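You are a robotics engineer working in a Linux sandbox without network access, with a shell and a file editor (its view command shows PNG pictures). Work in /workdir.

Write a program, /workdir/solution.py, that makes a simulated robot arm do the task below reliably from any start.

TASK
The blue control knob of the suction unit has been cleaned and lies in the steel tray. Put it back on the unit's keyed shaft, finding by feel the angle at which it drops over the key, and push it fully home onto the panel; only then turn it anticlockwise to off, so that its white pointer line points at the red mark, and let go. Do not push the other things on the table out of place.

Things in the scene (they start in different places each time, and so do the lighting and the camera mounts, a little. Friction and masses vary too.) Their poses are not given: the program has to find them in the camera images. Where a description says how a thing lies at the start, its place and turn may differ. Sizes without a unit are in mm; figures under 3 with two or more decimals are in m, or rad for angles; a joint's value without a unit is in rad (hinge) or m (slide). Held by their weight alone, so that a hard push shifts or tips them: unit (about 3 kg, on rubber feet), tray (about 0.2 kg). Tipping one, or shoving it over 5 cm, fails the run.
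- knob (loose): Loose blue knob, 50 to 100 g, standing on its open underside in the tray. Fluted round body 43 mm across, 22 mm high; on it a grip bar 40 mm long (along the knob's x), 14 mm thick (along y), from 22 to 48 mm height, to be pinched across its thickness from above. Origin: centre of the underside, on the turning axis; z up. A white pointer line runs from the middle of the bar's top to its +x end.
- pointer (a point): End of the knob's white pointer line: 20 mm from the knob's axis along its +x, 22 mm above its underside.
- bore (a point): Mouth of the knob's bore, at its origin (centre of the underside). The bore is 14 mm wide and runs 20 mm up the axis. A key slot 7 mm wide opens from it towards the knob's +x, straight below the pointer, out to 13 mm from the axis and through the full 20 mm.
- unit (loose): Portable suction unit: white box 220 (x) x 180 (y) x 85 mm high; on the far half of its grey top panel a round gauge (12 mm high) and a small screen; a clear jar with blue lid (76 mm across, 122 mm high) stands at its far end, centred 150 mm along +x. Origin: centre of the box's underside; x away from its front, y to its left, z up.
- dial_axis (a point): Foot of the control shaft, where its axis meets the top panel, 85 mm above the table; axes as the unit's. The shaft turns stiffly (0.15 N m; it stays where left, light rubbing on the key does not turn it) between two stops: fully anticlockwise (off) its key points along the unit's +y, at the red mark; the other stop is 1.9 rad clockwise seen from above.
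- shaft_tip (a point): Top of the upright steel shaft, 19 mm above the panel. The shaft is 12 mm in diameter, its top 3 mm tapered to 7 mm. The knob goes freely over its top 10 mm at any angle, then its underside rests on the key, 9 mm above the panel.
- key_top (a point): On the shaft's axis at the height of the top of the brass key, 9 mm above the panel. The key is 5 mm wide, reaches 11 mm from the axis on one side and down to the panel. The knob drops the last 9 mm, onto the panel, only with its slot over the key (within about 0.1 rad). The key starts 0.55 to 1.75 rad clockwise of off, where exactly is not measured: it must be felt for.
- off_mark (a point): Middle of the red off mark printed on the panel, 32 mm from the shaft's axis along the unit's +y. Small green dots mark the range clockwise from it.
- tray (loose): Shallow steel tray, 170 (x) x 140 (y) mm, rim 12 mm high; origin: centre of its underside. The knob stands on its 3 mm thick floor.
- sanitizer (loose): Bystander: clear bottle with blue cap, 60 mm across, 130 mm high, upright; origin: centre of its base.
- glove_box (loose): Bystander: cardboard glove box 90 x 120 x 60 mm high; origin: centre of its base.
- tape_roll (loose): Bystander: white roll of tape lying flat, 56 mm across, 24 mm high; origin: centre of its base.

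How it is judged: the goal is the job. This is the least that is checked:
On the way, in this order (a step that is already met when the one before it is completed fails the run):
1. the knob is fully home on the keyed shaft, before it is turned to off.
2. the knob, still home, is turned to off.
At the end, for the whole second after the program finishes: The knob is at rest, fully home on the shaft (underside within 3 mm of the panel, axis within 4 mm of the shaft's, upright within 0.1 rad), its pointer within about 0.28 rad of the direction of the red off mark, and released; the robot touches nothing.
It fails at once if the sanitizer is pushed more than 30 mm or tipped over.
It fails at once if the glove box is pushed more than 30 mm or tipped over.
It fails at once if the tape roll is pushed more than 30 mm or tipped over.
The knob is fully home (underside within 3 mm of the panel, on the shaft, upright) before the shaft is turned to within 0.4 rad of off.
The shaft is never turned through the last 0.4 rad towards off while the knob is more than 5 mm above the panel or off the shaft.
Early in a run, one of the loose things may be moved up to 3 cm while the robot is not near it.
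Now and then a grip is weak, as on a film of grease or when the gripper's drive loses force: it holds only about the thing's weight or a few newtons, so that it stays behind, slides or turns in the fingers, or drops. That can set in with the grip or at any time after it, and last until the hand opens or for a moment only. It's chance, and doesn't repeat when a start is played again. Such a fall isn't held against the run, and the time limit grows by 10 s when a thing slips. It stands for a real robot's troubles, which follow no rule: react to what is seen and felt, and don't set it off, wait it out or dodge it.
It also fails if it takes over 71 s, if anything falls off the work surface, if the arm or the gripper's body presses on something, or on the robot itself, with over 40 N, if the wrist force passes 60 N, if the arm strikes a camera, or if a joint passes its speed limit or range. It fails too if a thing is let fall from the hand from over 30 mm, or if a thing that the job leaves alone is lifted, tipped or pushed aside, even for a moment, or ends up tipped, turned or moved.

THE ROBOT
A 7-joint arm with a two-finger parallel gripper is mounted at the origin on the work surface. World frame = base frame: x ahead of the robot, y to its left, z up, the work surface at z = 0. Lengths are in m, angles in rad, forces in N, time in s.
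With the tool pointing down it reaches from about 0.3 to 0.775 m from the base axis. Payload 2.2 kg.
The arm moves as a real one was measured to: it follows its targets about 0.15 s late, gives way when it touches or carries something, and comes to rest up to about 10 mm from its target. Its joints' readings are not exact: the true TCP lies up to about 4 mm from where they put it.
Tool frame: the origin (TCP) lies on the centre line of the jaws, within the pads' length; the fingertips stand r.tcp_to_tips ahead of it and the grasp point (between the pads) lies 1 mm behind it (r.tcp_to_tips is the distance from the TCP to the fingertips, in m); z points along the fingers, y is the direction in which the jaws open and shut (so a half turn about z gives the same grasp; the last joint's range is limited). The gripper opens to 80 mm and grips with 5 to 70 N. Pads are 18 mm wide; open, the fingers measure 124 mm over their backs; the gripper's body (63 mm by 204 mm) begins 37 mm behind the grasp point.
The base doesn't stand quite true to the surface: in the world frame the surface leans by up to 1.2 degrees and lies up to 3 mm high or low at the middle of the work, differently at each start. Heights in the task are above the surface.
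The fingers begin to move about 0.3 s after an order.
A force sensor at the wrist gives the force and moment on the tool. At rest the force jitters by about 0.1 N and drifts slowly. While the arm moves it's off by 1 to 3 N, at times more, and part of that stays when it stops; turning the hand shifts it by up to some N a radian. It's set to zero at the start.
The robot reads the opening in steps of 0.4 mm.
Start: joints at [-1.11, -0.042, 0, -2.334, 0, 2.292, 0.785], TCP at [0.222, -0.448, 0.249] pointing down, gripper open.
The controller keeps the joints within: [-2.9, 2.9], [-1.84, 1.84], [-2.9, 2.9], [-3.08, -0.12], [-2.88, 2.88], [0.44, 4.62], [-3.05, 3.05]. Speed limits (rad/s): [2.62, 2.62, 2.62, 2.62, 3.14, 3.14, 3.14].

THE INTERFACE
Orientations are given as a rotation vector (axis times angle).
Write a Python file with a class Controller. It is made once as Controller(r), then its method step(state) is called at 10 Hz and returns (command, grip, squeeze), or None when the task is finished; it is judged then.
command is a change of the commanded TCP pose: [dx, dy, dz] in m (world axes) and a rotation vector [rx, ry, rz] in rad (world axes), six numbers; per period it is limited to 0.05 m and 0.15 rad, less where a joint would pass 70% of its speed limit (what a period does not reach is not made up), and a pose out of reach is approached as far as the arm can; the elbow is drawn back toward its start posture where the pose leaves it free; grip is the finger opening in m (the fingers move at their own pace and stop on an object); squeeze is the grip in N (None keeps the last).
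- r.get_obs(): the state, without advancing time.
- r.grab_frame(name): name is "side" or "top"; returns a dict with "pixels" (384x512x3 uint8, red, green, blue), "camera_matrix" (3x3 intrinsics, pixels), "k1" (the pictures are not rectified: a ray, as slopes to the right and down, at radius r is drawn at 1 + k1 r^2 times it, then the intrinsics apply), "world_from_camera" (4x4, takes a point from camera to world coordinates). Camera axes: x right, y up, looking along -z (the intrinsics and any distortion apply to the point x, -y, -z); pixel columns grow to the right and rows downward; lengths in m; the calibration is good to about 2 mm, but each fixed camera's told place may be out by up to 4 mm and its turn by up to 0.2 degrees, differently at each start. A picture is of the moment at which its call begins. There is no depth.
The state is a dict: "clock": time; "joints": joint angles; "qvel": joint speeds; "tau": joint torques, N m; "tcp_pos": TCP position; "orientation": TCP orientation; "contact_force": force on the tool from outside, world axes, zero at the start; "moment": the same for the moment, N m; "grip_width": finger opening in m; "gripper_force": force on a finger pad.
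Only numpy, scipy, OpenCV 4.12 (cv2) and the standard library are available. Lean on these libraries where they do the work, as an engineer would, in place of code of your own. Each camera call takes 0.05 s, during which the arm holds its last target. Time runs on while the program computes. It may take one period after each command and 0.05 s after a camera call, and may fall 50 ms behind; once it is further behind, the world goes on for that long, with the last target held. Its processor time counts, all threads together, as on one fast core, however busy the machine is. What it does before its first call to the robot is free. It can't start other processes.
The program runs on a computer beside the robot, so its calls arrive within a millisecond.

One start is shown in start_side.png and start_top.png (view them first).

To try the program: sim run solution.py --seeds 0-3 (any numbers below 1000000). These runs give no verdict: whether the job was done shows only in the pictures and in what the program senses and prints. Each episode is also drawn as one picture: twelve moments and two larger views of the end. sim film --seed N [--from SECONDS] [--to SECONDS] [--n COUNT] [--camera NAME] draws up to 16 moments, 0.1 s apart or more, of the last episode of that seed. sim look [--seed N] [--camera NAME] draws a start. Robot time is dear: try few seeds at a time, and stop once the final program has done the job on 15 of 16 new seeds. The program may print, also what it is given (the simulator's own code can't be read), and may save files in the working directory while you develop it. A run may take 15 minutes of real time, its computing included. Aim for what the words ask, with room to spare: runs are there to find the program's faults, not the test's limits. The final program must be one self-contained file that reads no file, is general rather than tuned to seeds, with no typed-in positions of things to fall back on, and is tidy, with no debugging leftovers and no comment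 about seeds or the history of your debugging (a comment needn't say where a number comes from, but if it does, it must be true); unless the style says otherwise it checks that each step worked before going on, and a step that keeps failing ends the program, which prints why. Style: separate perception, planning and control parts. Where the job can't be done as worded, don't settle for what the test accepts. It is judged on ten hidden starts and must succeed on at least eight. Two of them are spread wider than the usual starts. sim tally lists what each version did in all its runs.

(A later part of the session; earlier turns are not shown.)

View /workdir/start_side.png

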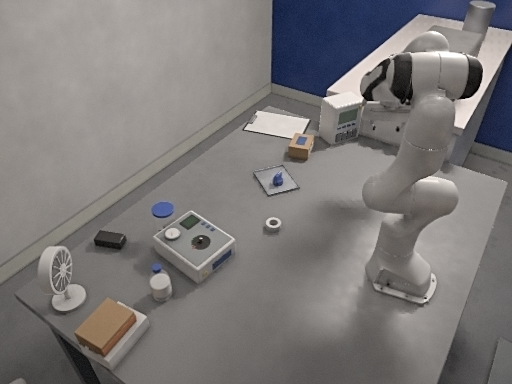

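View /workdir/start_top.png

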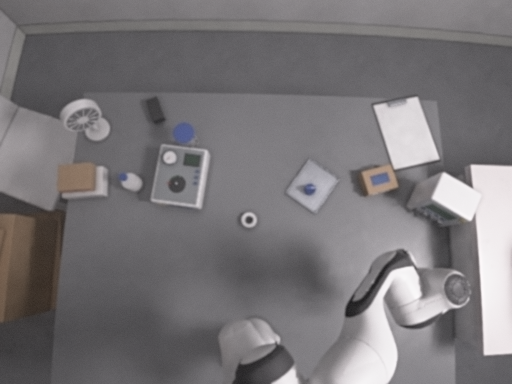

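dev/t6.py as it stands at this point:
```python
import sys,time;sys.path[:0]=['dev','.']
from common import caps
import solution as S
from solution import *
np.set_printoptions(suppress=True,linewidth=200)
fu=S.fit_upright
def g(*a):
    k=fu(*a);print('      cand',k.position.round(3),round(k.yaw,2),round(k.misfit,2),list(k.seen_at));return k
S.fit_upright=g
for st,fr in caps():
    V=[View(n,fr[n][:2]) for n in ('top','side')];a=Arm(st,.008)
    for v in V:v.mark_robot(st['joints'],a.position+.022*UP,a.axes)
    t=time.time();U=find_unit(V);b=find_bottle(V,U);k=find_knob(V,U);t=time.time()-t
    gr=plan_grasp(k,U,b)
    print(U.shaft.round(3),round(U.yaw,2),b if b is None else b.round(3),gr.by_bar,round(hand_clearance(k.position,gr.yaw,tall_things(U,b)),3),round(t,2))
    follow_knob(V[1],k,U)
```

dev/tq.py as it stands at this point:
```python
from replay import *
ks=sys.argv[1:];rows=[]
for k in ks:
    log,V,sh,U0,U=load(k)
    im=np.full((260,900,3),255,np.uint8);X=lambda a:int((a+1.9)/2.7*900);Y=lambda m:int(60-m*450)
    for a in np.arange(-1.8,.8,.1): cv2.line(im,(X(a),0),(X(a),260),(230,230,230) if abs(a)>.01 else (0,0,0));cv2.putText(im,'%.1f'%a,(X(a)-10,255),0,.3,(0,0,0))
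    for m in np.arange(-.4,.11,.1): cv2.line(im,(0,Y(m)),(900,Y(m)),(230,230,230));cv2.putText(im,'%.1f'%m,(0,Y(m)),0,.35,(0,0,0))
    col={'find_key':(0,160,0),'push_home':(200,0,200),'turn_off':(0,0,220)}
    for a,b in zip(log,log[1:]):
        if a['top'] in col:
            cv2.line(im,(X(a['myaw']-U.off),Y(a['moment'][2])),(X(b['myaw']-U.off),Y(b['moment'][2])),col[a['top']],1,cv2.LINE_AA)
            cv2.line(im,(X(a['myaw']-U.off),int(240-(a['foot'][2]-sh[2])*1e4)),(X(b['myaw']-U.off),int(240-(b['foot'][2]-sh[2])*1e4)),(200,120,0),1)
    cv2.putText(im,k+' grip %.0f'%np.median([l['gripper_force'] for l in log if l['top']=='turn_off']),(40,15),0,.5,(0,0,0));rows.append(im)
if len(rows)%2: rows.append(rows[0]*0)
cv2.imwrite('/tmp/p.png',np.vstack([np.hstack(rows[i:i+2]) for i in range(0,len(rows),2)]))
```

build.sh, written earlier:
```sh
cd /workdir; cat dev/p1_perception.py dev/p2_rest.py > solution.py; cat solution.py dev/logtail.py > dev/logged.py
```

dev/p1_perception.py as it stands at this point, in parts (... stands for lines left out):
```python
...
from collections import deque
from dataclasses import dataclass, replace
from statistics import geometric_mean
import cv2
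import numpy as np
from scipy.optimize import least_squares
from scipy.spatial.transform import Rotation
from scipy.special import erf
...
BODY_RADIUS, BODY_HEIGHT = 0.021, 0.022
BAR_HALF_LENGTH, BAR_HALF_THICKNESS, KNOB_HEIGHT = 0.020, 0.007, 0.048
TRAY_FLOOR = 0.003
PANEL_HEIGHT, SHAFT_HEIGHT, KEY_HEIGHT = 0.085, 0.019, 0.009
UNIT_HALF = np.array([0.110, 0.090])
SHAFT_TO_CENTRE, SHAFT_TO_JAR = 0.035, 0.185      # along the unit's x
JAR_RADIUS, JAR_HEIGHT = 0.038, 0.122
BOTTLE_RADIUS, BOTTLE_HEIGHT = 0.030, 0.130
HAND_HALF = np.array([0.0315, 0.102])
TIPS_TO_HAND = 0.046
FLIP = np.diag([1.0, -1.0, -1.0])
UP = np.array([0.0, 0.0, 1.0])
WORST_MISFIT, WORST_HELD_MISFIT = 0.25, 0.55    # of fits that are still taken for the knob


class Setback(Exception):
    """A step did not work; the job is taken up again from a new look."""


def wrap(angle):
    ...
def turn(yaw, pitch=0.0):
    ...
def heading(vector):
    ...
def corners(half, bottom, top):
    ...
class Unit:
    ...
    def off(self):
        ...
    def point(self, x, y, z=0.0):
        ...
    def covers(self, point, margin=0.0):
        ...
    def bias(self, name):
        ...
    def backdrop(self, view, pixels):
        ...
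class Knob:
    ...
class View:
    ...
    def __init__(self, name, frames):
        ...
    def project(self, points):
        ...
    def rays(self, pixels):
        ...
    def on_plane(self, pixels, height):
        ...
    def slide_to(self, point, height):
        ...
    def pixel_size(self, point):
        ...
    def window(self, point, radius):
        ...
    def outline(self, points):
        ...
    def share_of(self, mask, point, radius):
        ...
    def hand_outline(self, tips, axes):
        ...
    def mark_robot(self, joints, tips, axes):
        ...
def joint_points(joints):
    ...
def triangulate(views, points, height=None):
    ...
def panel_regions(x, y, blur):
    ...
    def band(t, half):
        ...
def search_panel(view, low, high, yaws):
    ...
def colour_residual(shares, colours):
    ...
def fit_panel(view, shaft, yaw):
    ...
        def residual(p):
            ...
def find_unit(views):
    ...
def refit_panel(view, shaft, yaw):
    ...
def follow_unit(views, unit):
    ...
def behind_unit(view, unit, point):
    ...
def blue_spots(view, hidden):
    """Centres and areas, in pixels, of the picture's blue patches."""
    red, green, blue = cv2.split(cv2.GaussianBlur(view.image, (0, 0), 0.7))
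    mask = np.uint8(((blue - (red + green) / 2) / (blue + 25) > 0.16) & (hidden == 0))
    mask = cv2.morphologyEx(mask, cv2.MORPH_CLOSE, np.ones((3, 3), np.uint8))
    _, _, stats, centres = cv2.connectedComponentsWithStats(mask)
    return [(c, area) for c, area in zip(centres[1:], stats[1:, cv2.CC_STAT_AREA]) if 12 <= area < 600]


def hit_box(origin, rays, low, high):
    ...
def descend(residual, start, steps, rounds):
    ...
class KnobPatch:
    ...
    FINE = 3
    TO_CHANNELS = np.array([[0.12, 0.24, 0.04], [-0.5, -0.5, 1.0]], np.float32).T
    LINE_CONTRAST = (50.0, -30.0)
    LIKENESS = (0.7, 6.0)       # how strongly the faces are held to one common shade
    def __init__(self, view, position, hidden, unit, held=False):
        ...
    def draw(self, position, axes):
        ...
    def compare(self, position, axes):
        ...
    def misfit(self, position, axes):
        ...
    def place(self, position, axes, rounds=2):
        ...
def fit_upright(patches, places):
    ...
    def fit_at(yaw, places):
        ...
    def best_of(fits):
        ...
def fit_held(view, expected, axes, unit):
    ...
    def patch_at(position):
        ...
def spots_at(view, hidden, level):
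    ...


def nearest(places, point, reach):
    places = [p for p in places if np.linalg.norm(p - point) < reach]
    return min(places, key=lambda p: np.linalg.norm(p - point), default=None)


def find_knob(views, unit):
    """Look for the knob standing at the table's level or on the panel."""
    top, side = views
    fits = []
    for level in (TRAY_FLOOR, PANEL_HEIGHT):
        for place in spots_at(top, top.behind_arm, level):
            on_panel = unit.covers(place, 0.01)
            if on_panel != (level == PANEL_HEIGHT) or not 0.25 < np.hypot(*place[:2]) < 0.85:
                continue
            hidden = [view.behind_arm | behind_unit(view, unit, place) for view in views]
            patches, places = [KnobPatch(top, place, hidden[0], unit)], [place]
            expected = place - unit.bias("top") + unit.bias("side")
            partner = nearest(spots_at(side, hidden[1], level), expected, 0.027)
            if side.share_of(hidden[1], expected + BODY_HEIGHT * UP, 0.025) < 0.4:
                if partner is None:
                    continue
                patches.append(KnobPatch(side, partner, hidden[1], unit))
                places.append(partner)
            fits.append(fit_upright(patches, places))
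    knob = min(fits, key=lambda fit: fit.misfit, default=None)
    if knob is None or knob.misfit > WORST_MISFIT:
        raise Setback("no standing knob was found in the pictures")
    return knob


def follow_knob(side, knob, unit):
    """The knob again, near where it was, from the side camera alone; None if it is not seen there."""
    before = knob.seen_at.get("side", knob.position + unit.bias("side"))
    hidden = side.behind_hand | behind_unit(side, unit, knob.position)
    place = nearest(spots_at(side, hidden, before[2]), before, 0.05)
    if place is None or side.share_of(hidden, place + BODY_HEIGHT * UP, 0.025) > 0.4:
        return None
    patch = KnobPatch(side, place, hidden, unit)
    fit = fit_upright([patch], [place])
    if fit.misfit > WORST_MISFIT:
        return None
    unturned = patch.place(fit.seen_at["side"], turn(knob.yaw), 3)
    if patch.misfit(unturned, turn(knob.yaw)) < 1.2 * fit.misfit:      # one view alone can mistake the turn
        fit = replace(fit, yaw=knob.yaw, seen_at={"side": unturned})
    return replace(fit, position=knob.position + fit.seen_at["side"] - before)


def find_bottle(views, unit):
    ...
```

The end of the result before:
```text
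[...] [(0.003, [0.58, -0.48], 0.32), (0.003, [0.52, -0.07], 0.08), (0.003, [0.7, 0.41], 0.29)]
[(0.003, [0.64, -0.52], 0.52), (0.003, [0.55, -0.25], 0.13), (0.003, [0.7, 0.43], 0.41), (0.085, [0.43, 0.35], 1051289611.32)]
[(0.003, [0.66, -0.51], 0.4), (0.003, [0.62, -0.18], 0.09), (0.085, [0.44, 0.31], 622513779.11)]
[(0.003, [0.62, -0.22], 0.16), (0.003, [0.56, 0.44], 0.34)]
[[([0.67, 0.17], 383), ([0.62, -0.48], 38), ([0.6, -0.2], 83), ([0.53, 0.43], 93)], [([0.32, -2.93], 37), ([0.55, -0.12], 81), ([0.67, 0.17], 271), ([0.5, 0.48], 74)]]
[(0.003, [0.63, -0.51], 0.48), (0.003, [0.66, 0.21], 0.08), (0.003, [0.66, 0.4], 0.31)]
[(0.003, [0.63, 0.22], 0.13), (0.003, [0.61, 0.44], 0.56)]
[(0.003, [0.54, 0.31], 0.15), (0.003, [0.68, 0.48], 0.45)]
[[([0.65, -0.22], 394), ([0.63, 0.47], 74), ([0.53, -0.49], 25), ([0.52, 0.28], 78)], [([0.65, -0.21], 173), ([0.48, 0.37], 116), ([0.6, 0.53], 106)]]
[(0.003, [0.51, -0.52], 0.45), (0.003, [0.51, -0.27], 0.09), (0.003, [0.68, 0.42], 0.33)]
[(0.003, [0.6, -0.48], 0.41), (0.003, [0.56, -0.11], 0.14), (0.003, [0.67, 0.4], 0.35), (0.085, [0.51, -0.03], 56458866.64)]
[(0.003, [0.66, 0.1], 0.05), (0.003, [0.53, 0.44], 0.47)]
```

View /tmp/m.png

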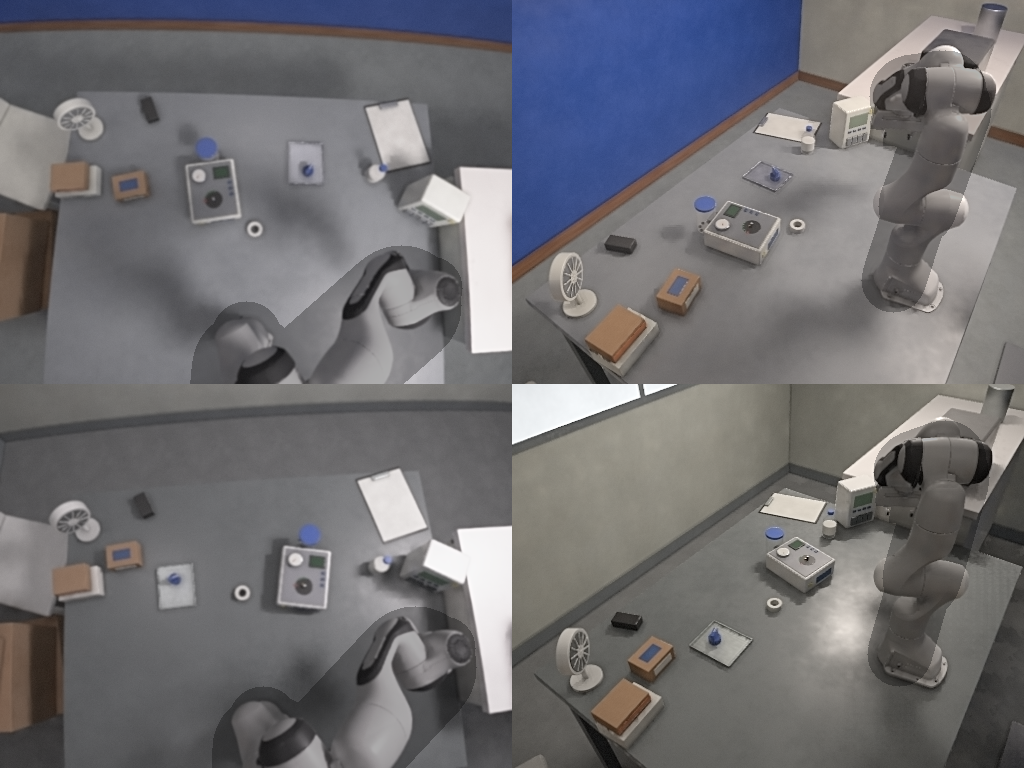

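```bash
cd /workdir; python3 - <<'E'
s=open('dev/p1_perception.py').read()
s=s.replace('''    mask = np.uint8(((blue - (red + green) / 2) / (blue + 25) > 0.16) & (hidden == 0))
''','''    blueness = cv2.morphologyEx((blue - (red + green) / 2) / (blue + 25), cv2.MORPH_TOPHAT, np.ones((27, 27), np.uint8))
    mask = np.uint8((blueness > 0.16) & (hidden == 0))
''').replace("if 12 <= area < 600]","if 3 <= area < 600]").replace("of the picture's blue patches.","of the patches that are bluer than their surroundings.")
s=s.replace('''            partner = nearest(spots_at(side, hidden[1], level), expected, 0.027)
            if side.share_of(hidden[1], expected + BODY_HEIGHT * UP, 0.025) < 0.4:
                if partner is None:
                    continue
                patches.append(KnobPatch(side, partner, hidden[1], unit))
                places.append(partner)
''','''            if side.share_of(hidden[1], expected + BODY_HEIGHT * UP, 0.025) < 0.4:
                partner = nearest(spots_at(side, hidden[1], level), expected, 0.027)
                places.append(expected if partner is None else partner)
                patches.append(KnobPatch(side, places[1], hidden[1], unit))
''')
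s=s.replace("WORST_MISFIT, WORST_HELD_MISFIT = 0.25, 0.55","WORST_MISFIT, WORST_HELD_MISFIT = 0.27, 0.55")
open('dev/p1_perception.py','w').write(s)
E
sh dev/build.sh;  OMP_NUM_THREADS=1 python3 dev/t6.py | cut -c1-80
```

```text
      cand [ 0.552 -0.433  0.003] 1.19 0.35 ['top', 'side']
      cand [0.582 0.53  0.003] 1.97 0.54 ['top', 'side']
      cand [0.502 0.339 0.003] 2.15 0.06 ['top', 'side']
[ 0.461 -0.174  0.085] 0.27 [0.559 0.493 0.122] True 0.043 1.68
      cand [0.503 0.335 0.003] 2.15 0.07 ['side']
      cand [ 0.689 -0.123  0.003] 2.94 0.08 ['top', 'side']
      cand [ 0.599 -0.508  0.003] 0.32 0.66 ['top', 'side']
      cand [0.558 0.581 0.003] 3.08 0.81 ['top', 'side']
      cand [0.563 0.47  0.003] 1.77 0.39 ['top', 'side']
[0.493 0.242 0.085] -0.29 [ 0.575 -0.468  0.122] True 0.15 2.17
      cand [ 0.68  -0.117  0.003] 2.88 0.07 ['side']
      cand [ 0.612 -0.5    0.003] 0.2 0.65 ['top', 'side']
      cand [0.608 0.164 0.003] 2.5 0.08 ['top', 'side']
      cand [0.588 0.487 0.003] -1.13 0.46 ['top', 'side']
[ 0.608 -0.24   0.085] -0.13 [ 0.586 -0.46   0.122] True 0.207 1.94
      cand [0.607 0.165 0.003] 2.44 0.07 ['side']
      cand [0.62  0.128 0.003] 0.93 0.12 ['top', 'side']
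      cand [ 0.629 -0.501  0.003] -2.03 0.7 ['top', 'side']
      cand [0.586 0.449 0.003] 1.57 0.38 ['top', 'side']
[ 0.577 -0.1    0.085] 0.04 [ 0.599 -0.462  0.122] True 0.048 2.36
      cand [0.621 0.128 0.003] 0.93 0.1 ['side']
      cand [ 0.568 -0.459  0.003] -1.75 0.28 ['top', 'side']
      cand [ 0.52  -0.076  0.003] -0.93 0.09 ['top', 'side']
[0.643 0.226 0.085] -0.24 [0.619 0.466 0.122] True 0.134 1.04
      cand [ 0.519 -0.072  0.003] -0.87 0.08 ['side']
      cand [0.659 0.519 0.003] -2.15 0.54 ['top', 'side']
      cand [ 0.625 -0.493  0.003] 1.13 0.38 ['top', 'side']
      cand [ 0.551 -0.256  0.003] -0.52 0.09 ['top', 'side']
[0.543 0.309 0.085] -0.25 [0.63  0.479 0.122] True 0.349 1.58
      cand [ 0.551 -0.25   0.003] -0.46 0.13 ['side']
      cand [ 0.645 -0.477  0.003] 1.13 0.34 ['top', 'side']
      cand [ 0.616 -0.182  0.003] -2.88 0.06 ['top', 'side']
      cand [0.581 0.482 0.003] 2.03 0.56 ['top', 'side']
[0.552 0.279 0.085] -0.07 [0.559 0.444 0.122] True 0.259 2.0
      cand [ 0.618 -0.183  0.003] -2.7 0.08 ['side']
      cand [ 0.643 -0.527  0.003] 0.2 0.66 ['top', 'side']
      cand [ 0.624 -0.223  0.003] -0.52 0.14 ['top', 'side']
      cand [0.554 0.563 0.003] 0.32 0.84 ['top', 'side']
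      cand [0.547 0.461 0.003] -1.37 0.4 ['top', 'side']
[0.489 0.132 0.085] 0.17 [ 0.618 -0.483  0.122] True 0.126 2.76
      cand [ 0.622 -0.225  0.003] -0.52 0.16 ['side']
      cand [0.671 0.193 0.003] -0.85 0.08 ['top', 'side']
      cand [ 0.622 -0.487  0.003] 1.11 0.33 ['top', 'side']
      cand [0.626 0.485 0.003] -2.15 0.53 ['top', 'side']
[ 0.515 -0.274  0.085] 0.16 [0.6   0.444 0.122] True 0.173 2.46
      cand [0.66  0.205 0.003] -0.85 0.08 ['side']
      cand [0.625 0.216 0.003] 2.74 0.12 ['top', 'side']
      cand [0.585 0.48  0.003] -1.77 0.4 ['top', 'side']
      cand [0.573 0.588 0.003] -2.88 0.81 ['top', 'side']
      cand [ 0.621 -0.498  0.003] 0.06 0.64 ['top', 'side']
[ 0.437 -0.236  0.085] -0.17 [ 0.592 -0.459  0.122] True 0.282 2.83
      cand [0.631 0.214 0.003] 2.74 0.14 ['side']
      cand [0.661 0.504 0.003] -1.37 0.39 ['top', 'side']
      cand [ 0.559 -0.531  0.003] 0.14 0.5 ['top', 'side']
      cand [0.546 0.304 0.003] -1.19 0.12 ['top', 'side']
[ 0.473 -0.178  0.085] -0.2 [ 0.539 -0.487  0.122] True 0.315 1.49
      cand [0.546 0.307 0.003] -1.19 0.15 ['side']
      cand [0.628 0.514 0.003] -2.21 0.49 ['top', 'side']
      cand [ 0.505 -0.274  0.003] -3.14 0.06 ['top', 'side']
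      cand [ 0.488 -0.487  0.003] 1.25 0.31 ['top', 'side']
[0.523 0.123 0.085] -0.28 [0.6   0.475 0.122] True 0.19 2.17
      cand [ 0.508 -0.273  0.003] -3.08 0.09 ['side']
      cand [0.626 0.486 0.003] 2.03 0.5 ['top', 'side']
      cand [ 0.59  -0.465  0.003] 1.17 0.33 ['top', 'side']
      cand [ 0.571 -0.118  0.003] 1.57 0.09 ['top', 'side']
[0.545 0.098 0.085] -0.21 [0.602 0.449 0.122] True 0.067 1.55
      cand [ 0.567 -0.109  0.003] 1.57 0.11 ['side']
      cand [0.671 0.099 0.003] 2.3 0.07 ['top', 'side']
      cand [ 0.622 -0.538  0.003] 0.73 0.67 ['top', 'side']
      cand [0.512 0.475 0.003] -1.51 0.39 ['top', 'side']
[ 0.496 -0.26   0.085] -0.15 [ 0.598 -0.495  0.122] True 0.192 2.59
      cand [0.665 0.102 0.003] 2.3 0.05 ['side']
```

```bash
cd /workdir; python3 - <<'E'
s=open('dev/p1_perception.py').read()
i=s.index("def find_knob(");j=s.index("def follow_knob(")
s=s[:i]+'''def knob_candidates(views, unit):
    """Patches and places of the blue things at the table's level or on the panel, best stereo match first."""
    top, side = views
    candidates = []
    for level in (TRAY_FLOOR, PANEL_HEIGHT):
        for place in spots_at(top, top.behind_arm, level):
            if unit.covers(place, 0.01) != (level == PANEL_HEIGHT) or not 0.25 < np.hypot(*place[:2]) < 0.85:
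                continue
            hidden = [view.behind_arm | behind_unit(view, unit, place) for view in views]
            expected = place - unit.bias("top") + unit.bias("side")
            places, miss = [place], 0.02
            if side.share_of(hidden[1], expected + BODY_HEIGHT * UP, 0.025) < 0.4:
                partner = nearest(spots_at(side, hidden[1], level), expected, 0.027)
                places.append(expected if partner is None else partner)
                miss = np.inf if partner is None else np.linalg.norm(partner - expected)
            candidates.append((miss, [KnobPatch(*sight, unit) for sight in zip(views, places, hidden)], places))
    return [candidate[1:] for candidate in sorted(candidates, key=lambda candidate: candidate[0])]


def find_knob(views, unit):
    """Look for the knob anywhere within the arm's reach."""
    for patches, places in knob_candidates(views, unit):
        knob = fit_upright(patches, places)
        if knob.misfit < WORST_MISFIT:
            return knob
    raise Setback("no standing knob was found in the pictures")


'''+s[j:]
s=s.replace("= 0.27, 0.55","= 0.26, 0.55")
open('dev/p1_perception.py','w').write(s)
E
sh dev/build.sh;  OMP_NUM_THREADS=1 python3 dev/t6.py | grep -c top;  sim run dev/logged.py --seeds 7-14 > /tmp/o.txt; grep -v -e fit_held -e survey -e picture -e ' pick' -e ' lift' /tmp/o.txt;  python3 dev/tq.py $(grep -o '[0-9]*\.pkl' /tmp/o.txt | cut -d. -f1)
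```

View /tmp/p.png

```text
14
seed 7: ran (34.12 s, 0.72 s of it while the program computed)
  peaks (forces smoothed over 0.04 s; joint_speed as a share of its limit): {'wrist_N': 16.14, 'joint_speed': 0.41}
  printed:
        find_unit [ 0.4365 -0.2362  0.085 ] -0.17
        find_knob [0.6247 0.2164 0.003 ] yaw 2.74 misfit 0.12 ['top', 'side']
        follow_unit [-13.9  -7.6   0. ]
        follow_knob [0.6249 0.2166 0.003 ] yaw 2.74 misfit 0.12 ['side']
        follow_unit [0. 0. 0.]
        follow_unit [0. 0. 0.]
    10.9 touch_panel yaw-off 1.05
    15.2 aim yaw-off 1.04
        solve_offsets [-1.3  9.9  0. ] along -1.0 res 0.2
    18.6 enter gap 33.5 dxy [ 0.4 -0.7] yaw-off -0.08
    21.8 find_key gap 9.2 dxy [0. 0.] yaw-off -0.05
    25.6 push_home gap 1.8 dxy [ 1.8 -0.6] yaw-off -1.17
    26.4 turn_off gap 0.0 dxy [ 1.9 -0.5] yaw-off -1.17
    30.9 let_go gap 0.1 dxy [ 0.6 -0.7] yaw-off 0.01
        follow_knob [ 0.4237 -0.2462  0.085 ] yaw 1.40 misfit 0.13 ['side']
    Done: the knob is home and turned to off.
    32.5 end gap 76.3 dxy [1.4 0.2] yaw-off 0.02
    34339131.pkl
seed 8: ran (42.63 s, 1.23 s of it while the program computed)
  peaks (forces smoothed over 0.04 s; joint_speed as a share of its limit): {'wrist_N': 18.42, 'joint_speed': 0.41}
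  printed:
        find_unit [0.4891 0.1323 0.085 ] 0.17
        find_knob [ 0.6237 -0.2232  0.003 ] yaw -0.52 misfit 0.14 ['top', 'side']
        follow_unit [15.2  2.9  0. ]
        follow_knob [ 0.6243 -0.2229  0.003 ] yaw -0.52 misfit 0.21 ['side']
        follow_unit [0. 0. 0.]
        follow_unit [0. 0. 0.]
    11.4 touch_panel yaw-off 1.03
    15.9 aim yaw-off 1.00
        solve_offsets [-8.6  0.7  0. ] along 1.0 res 0.4
    19.3 enter gap 33.6 dxy [1.3 2.1] yaw-off -0.13
    22.3 find_key gap 9.6 dxy [0. 0.] yaw-off -0.10
    24.9 push_home gap 2.0 dxy [-1.8 -0.3] yaw-off -0.63
    25.7 turn_off gap 0.0 dxy [-1.2  1.2] yaw-off -0.63
    At 29.0 s: the knob turned in the fingers.
    29.0 recover gap -0.0 dxy [0.6 2.2] yaw-off 0.54
        follow_knob [0.5114 0.1328 0.085 ] yaw 1.89 misfit 0.23 ['side']
        follow_knob [0.5112 0.1328 0.085 ] yaw 1.89 misfit 0.23 ['side']
    35.6 find_key gap 0.2 dxy [0.8 0.3] yaw-off 0.15
    35.9 push_home gap 0.2 dxy [0.9 0.3] yaw-off 0.15
    36.8 turn_off gap 0.0 dxy [0.8 0.2] yaw-off 0.15
    39.4 let_go gap 0.3 dxy [ 0.9 -0.7] yaw-off 0.04
        follow_knob [0.5088 0.1328 0.085 ] yaw 1.74 misfit 0.21 ['side']
    Done: the knob is home and turned to off.
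    41.1 end gap 76.9 dxy [ 3.2 -0.3] yaw-off 0.04
    97938488.pkl
seed 9: ran (36.48 s, 0.68 s of it while the program computed)
  peaks (forces smoothed over 0.04 s; joint_speed as a share of its limit): {'wrist_N': 14.82, 'joint_speed': 0.48}
  printed:
        find_unit [ 0.5153 -0.2738  0.085 ] 0.16
        find_knob [0.6709 0.1934 0.003 ] yaw -0.85 misfit 0.08 ['top', 'side']
        follow_unit [18.4  8.   0. ]
        follow_knob [0.6708 0.1935 0.003 ] yaw -0.85 misfit 0.09 ['side']
        follow_unit [0. 0. 0.]
        follow_unit [0. 0. 0.]
    12.4 touch_panel yaw-off 1.03
    16.6 aim yaw-off 1.00
        solve_offsets [-5.9 26.5  0. ] along -1.4 res 1.3
    20.0 enter gap 33.9 dxy [ 0.1 -0.1] yaw-off -0.13
    23.1 find_key gap 9.7 dxy [0. 0.] yaw-off -0.09
    27.8 push_home gap 2.0 dxy [-6.7  3. ] yaw-off -1.38
    28.6 turn_off gap 0.0 dxy [-5.8  3.5] yaw-off -1.39
    33.3 let_go gap 0.4 dxy [ 1.2 -0.6] yaw-off 0.03
        follow_knob [ 0.5323 -0.2756  0.085 ] yaw 1.73 misfit 0.24 ['side']
    Done: the knob is home and turned to off.
    35.0 end gap 76.2 dxy [1.4 0.9] yaw-off 0.03
    58986953.pkl
seed 10: ran (34.82 s, 0.92 s of it while the program computed)
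  peaks (forces smoothed over 0.04 s; joint_speed as a share of its limit): {'wrist_N': 15.5, 'joint_speed': 0.42}
  printed:
        find_unit [0.5452 0.0984 0.085 ] -0.21
        find_knob [ 0.5715 -0.1184  0.003 ] yaw 1.57 misfit 0.09 ['top', 'side']
        follow_unit [  6.4 -19.6   0. ]
        follow_knob [ 0.5715 -0.1186  0.003 ] yaw 1.57 misfit 0.07 ['side']
        follow_unit [0. 0. 0.]
        follow_unit [0. 0. 0.]
    10.7 touch_panel yaw-off 1.26
    14.9 aim yaw-off 1.26
        solve_offsets [-7.9 11.8  0. ] along -0.2 res 0.3
    18.3 enter gap 33.8 dxy [1. 1.] yaw-off 0.12
    21.3 find_key gap 9.2 dxy [0. 0.] yaw-off 0.16
    26.6 push_home gap 1.7 dxy [-2.1 -0.4] yaw-off -1.36
    27.3 turn_off gap 0.0 dxy [-2.   0.1] yaw-off -1.36
    31.6 let_go gap 0.2 dxy [0.1 0.4] yaw-off 0.04
        follow_knob [0.5543 0.0739 0.085 ] yaw 1.37 misfit 0.05 ['side']
    Done: the knob is home and turned to off.
    33.3 end gap 76.8 dxy [2.4 0.2] yaw-off 0.04
    94891902.pkl
seed 11: ran (45.86 s, 1.26 s of it while the program computed)
  peaks (forces smoothed over 0.04 s; joint_speed as a share of its limit): {'wrist_N': 14.23, 'joint_speed': 0.4}
  printed:
        find_unit [0.5232 0.123  0.085 ] -0.28
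        find_knob [ 0.5054 -0.274   0.003 ] yaw -3.14 misfit 0.06 ['top', 'side']
        follow_unit [-7.8 25.5  0. ]
        follow_knob [ 0.504  -0.2725  0.003 ] yaw -3.14 misfit 0.10 ['side']
    At 9.4 s: the knob slipped out of the fingers.
    9.4 recover yaw-off 1.83
        follow_knob [ 0.5153 -0.2802  0.003 ] yaw -3.14 misfit 0.11 ['side']
        follow_unit [0. 0. 0.]
        follow_knob [ 0.5133 -0.2761  0.003 ] yaw -3.14 misfit 0.12 ['side']
        follow_unit [0. 0. 0.]
        follow_unit [0. 0. 0.]
    18.2 touch_panel yaw-off 1.40
    22.8 aim yaw-off 1.37
        solve_offsets [-5.6  8.9  0. ] along -1.9 res 2.1
    26.1 enter gap 34.8 dxy [-0.5  1.1] yaw-off 0.24
    34.5 find_key gap 10.5 dxy [0. 0.] yaw-off 0.29
    38.1 push_home gap 2.9 dxy [-1.   0.6] yaw-off -0.76
    39.0 turn_off gap 0.0 dxy [-0.9  0.9] yaw-off -0.76
    42.5 let_go gap 0.2 dxy [0.7 1.7] yaw-off 0.04
        follow_knob [0.5164 0.1434 0.085 ] yaw 1.29 misfit 0.14 ['side']
    Done: the knob is home and turned to off.
    44.2 end gap 76.7 dxy [4.  2.6] yaw-off 0.05
    38457750.pkl
seed 12: stopped at 71.00 s: out of time (71.0 s, 1.33 s of it while the program computed)
  peaks (forces smoothed over 0.04 s; joint_speed as a share of its limit): {'wrist_N': 15.24, 'joint_speed': 0.49}
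  printed:
        find_unit [ 0.4726 -0.1776  0.085 ] -0.20
        find_knob [0.5464 0.304  0.003 ] yaw -1.19 misfit 0.12 ['top', 'side']
        follow_unit [-13.2   9.3   0. ]
        follow_knob [0.5467 0.3031 0.003 ] yaw -1.19 misfit 0.11 ['side']
        follow_unit [0. 0. 0.]
        follow_unit [0. 0. 0.]
    12.6 touch_panel yaw-off 1.14
    16.7 aim yaw-off 1.11
        solve_offsets [0.5 8.8 0. ] along 2.5 res 0.5
    20.1 enter gap 33.3 dxy [ 2.6 -0.9] yaw-off -0.02
    At 31.3 s: the knob did not go over the shaft.
    31.3 recover gap 2.8 dxy [ 14.9 -12.1] yaw-off 0.01
        follow_unit [0. 0. 0.]
        find_knob [ 0.4394 -0.1152  0.085 ] yaw 1.45 misfit 0.14 ['top', 'side']
        follow_knob [ 0.4393 -0.1159  0.085 ] yaw 1.45 misfit 0.12 ['side']
    47.0 touch_panel gap 43.2 dxy [-8.3 56.4] yaw-off 0.08
    51.1 aim gap 0.0 dxy [-26.8  56.2] yaw-off 1.10
        solve_offsets [1.7 7.2 0. ] along -2.9 res 0.5
    54.5 enter gap 34.4 dxy [-0.9 -1.2] yaw-off -0.02
    64.5 find_key gap 10.3 dxy [0. 0.] yaw-off 0.01
    68.0 push_home gap 3.2 dxy [0.6 0.4] yaw-off -0.92
    68.8 turn_off gap 0.0 dxy [0.7 0.4] yaw-off -0.93
seed 13: ran (32.73 s, 0.83 s of it while the program computed)
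  peaks (forces smoothed over 0.04 s; joint_speed as a share of its limit): {'wrist_N': 14.6, 'joint_speed': 0.4}
  printed:
        find_unit [ 0.4961 -0.2599  0.085 ] -0.15
        find_knob [0.6713 0.0988 0.003 ] yaw 2.30 misfit 0.07 ['top', 'side']
        follow_unit [ -6.3 -26.9   0. ]
        follow_knob [0.6712 0.0986 0.003 ] yaw 2.30 misfit 0.09 ['side']
        follow_unit [0. 0. 0.]
        follow_unit [0. 0. 0.]
    10.8 touch_panel yaw-off 1.02
    15.0 aim yaw-off 1.03
        solve_offsets [-8.1 12.8  0. ] along -4.0 res 0.7
    18.4 enter gap 34.9 dxy [-0.8  0.4] yaw-off -0.09
    21.4 find_key gap 9.1 dxy [0. 0.] yaw-off -0.06
    24.8 push_home gap 1.2 dxy [-2.6 -0.1] yaw-off -0.91
    25.6 turn_off gap 0.0 dxy [-2.6 -0.1] yaw-off -0.92
    29.5 let_go gap 0.2 dxy [-0.1  1.1] yaw-off 0.02
        follow_knob [ 0.4911 -0.2898  0.085 ] yaw 1.42 misfit 0.07 ['side']
    Done: the knob is home and turned to off.
    31.2 end gap 75.6 dxy [1.4 4.5] yaw-off 0.01
    47793421.pkl
seed 14: ran (42.42 s, 1.42 s of it while the program computed)
  peaks (forces smoothed over 0.04 s; joint_speed as a share of its limit): {'wrist_N': 15.88, 'joint_speed': 0.4}
  printed:
        find_unit [ 0.5395 -0.134   0.085 ] 0.21
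        find_knob [0.5096 0.2763 0.003 ] yaw -2.94 misfit 0.23 ['top', 'side']
        follow_unit [21.3 -5.1  0. ]
        follow_knob [0.5012 0.286  0.003 ] yaw -2.94 misfit 0.23 ['side']
        follow_unit [0. 0. 0.]
        follow_knob [0.501  0.2865 0.003 ] yaw -2.94 misfit 0.25 ['side']
        follow_unit [0. 0. 0.]
        follow_unit [0. 0. 0.]
    12.9 touch_panel yaw-off 1.03
    17.0 aim yaw-off 1.00
        solve_offsets [-1.1  3.1  0. ] along -2.9 res 2.1
    20.4 enter gap 34.0 dxy [ 0.1 -0.9] yaw-off -0.13
    28.8 find_key gap 10.5 dxy [0. 0.] yaw-off -0.09
    33.3 push_home gap 3.4 dxy [ 5.7 -2.3] yaw-off -1.48
    34.1 turn_off gap 0.0 dxy [ 5.8 -2.3] yaw-off -1.49
    39.1 let_go gap 0.1 dxy [-1.8  2.8] yaw-off 0.03
        follow_knob [ 0.5596 -0.1382  0.085 ] yaw 1.78 misfit 0.19 ['side']
    Done: the knob is home and turned to off.
    40.8 end gap 76.0 dxy [-0.9  5.7] yaw-off 0.03
    81760868.pkl
8 run
```

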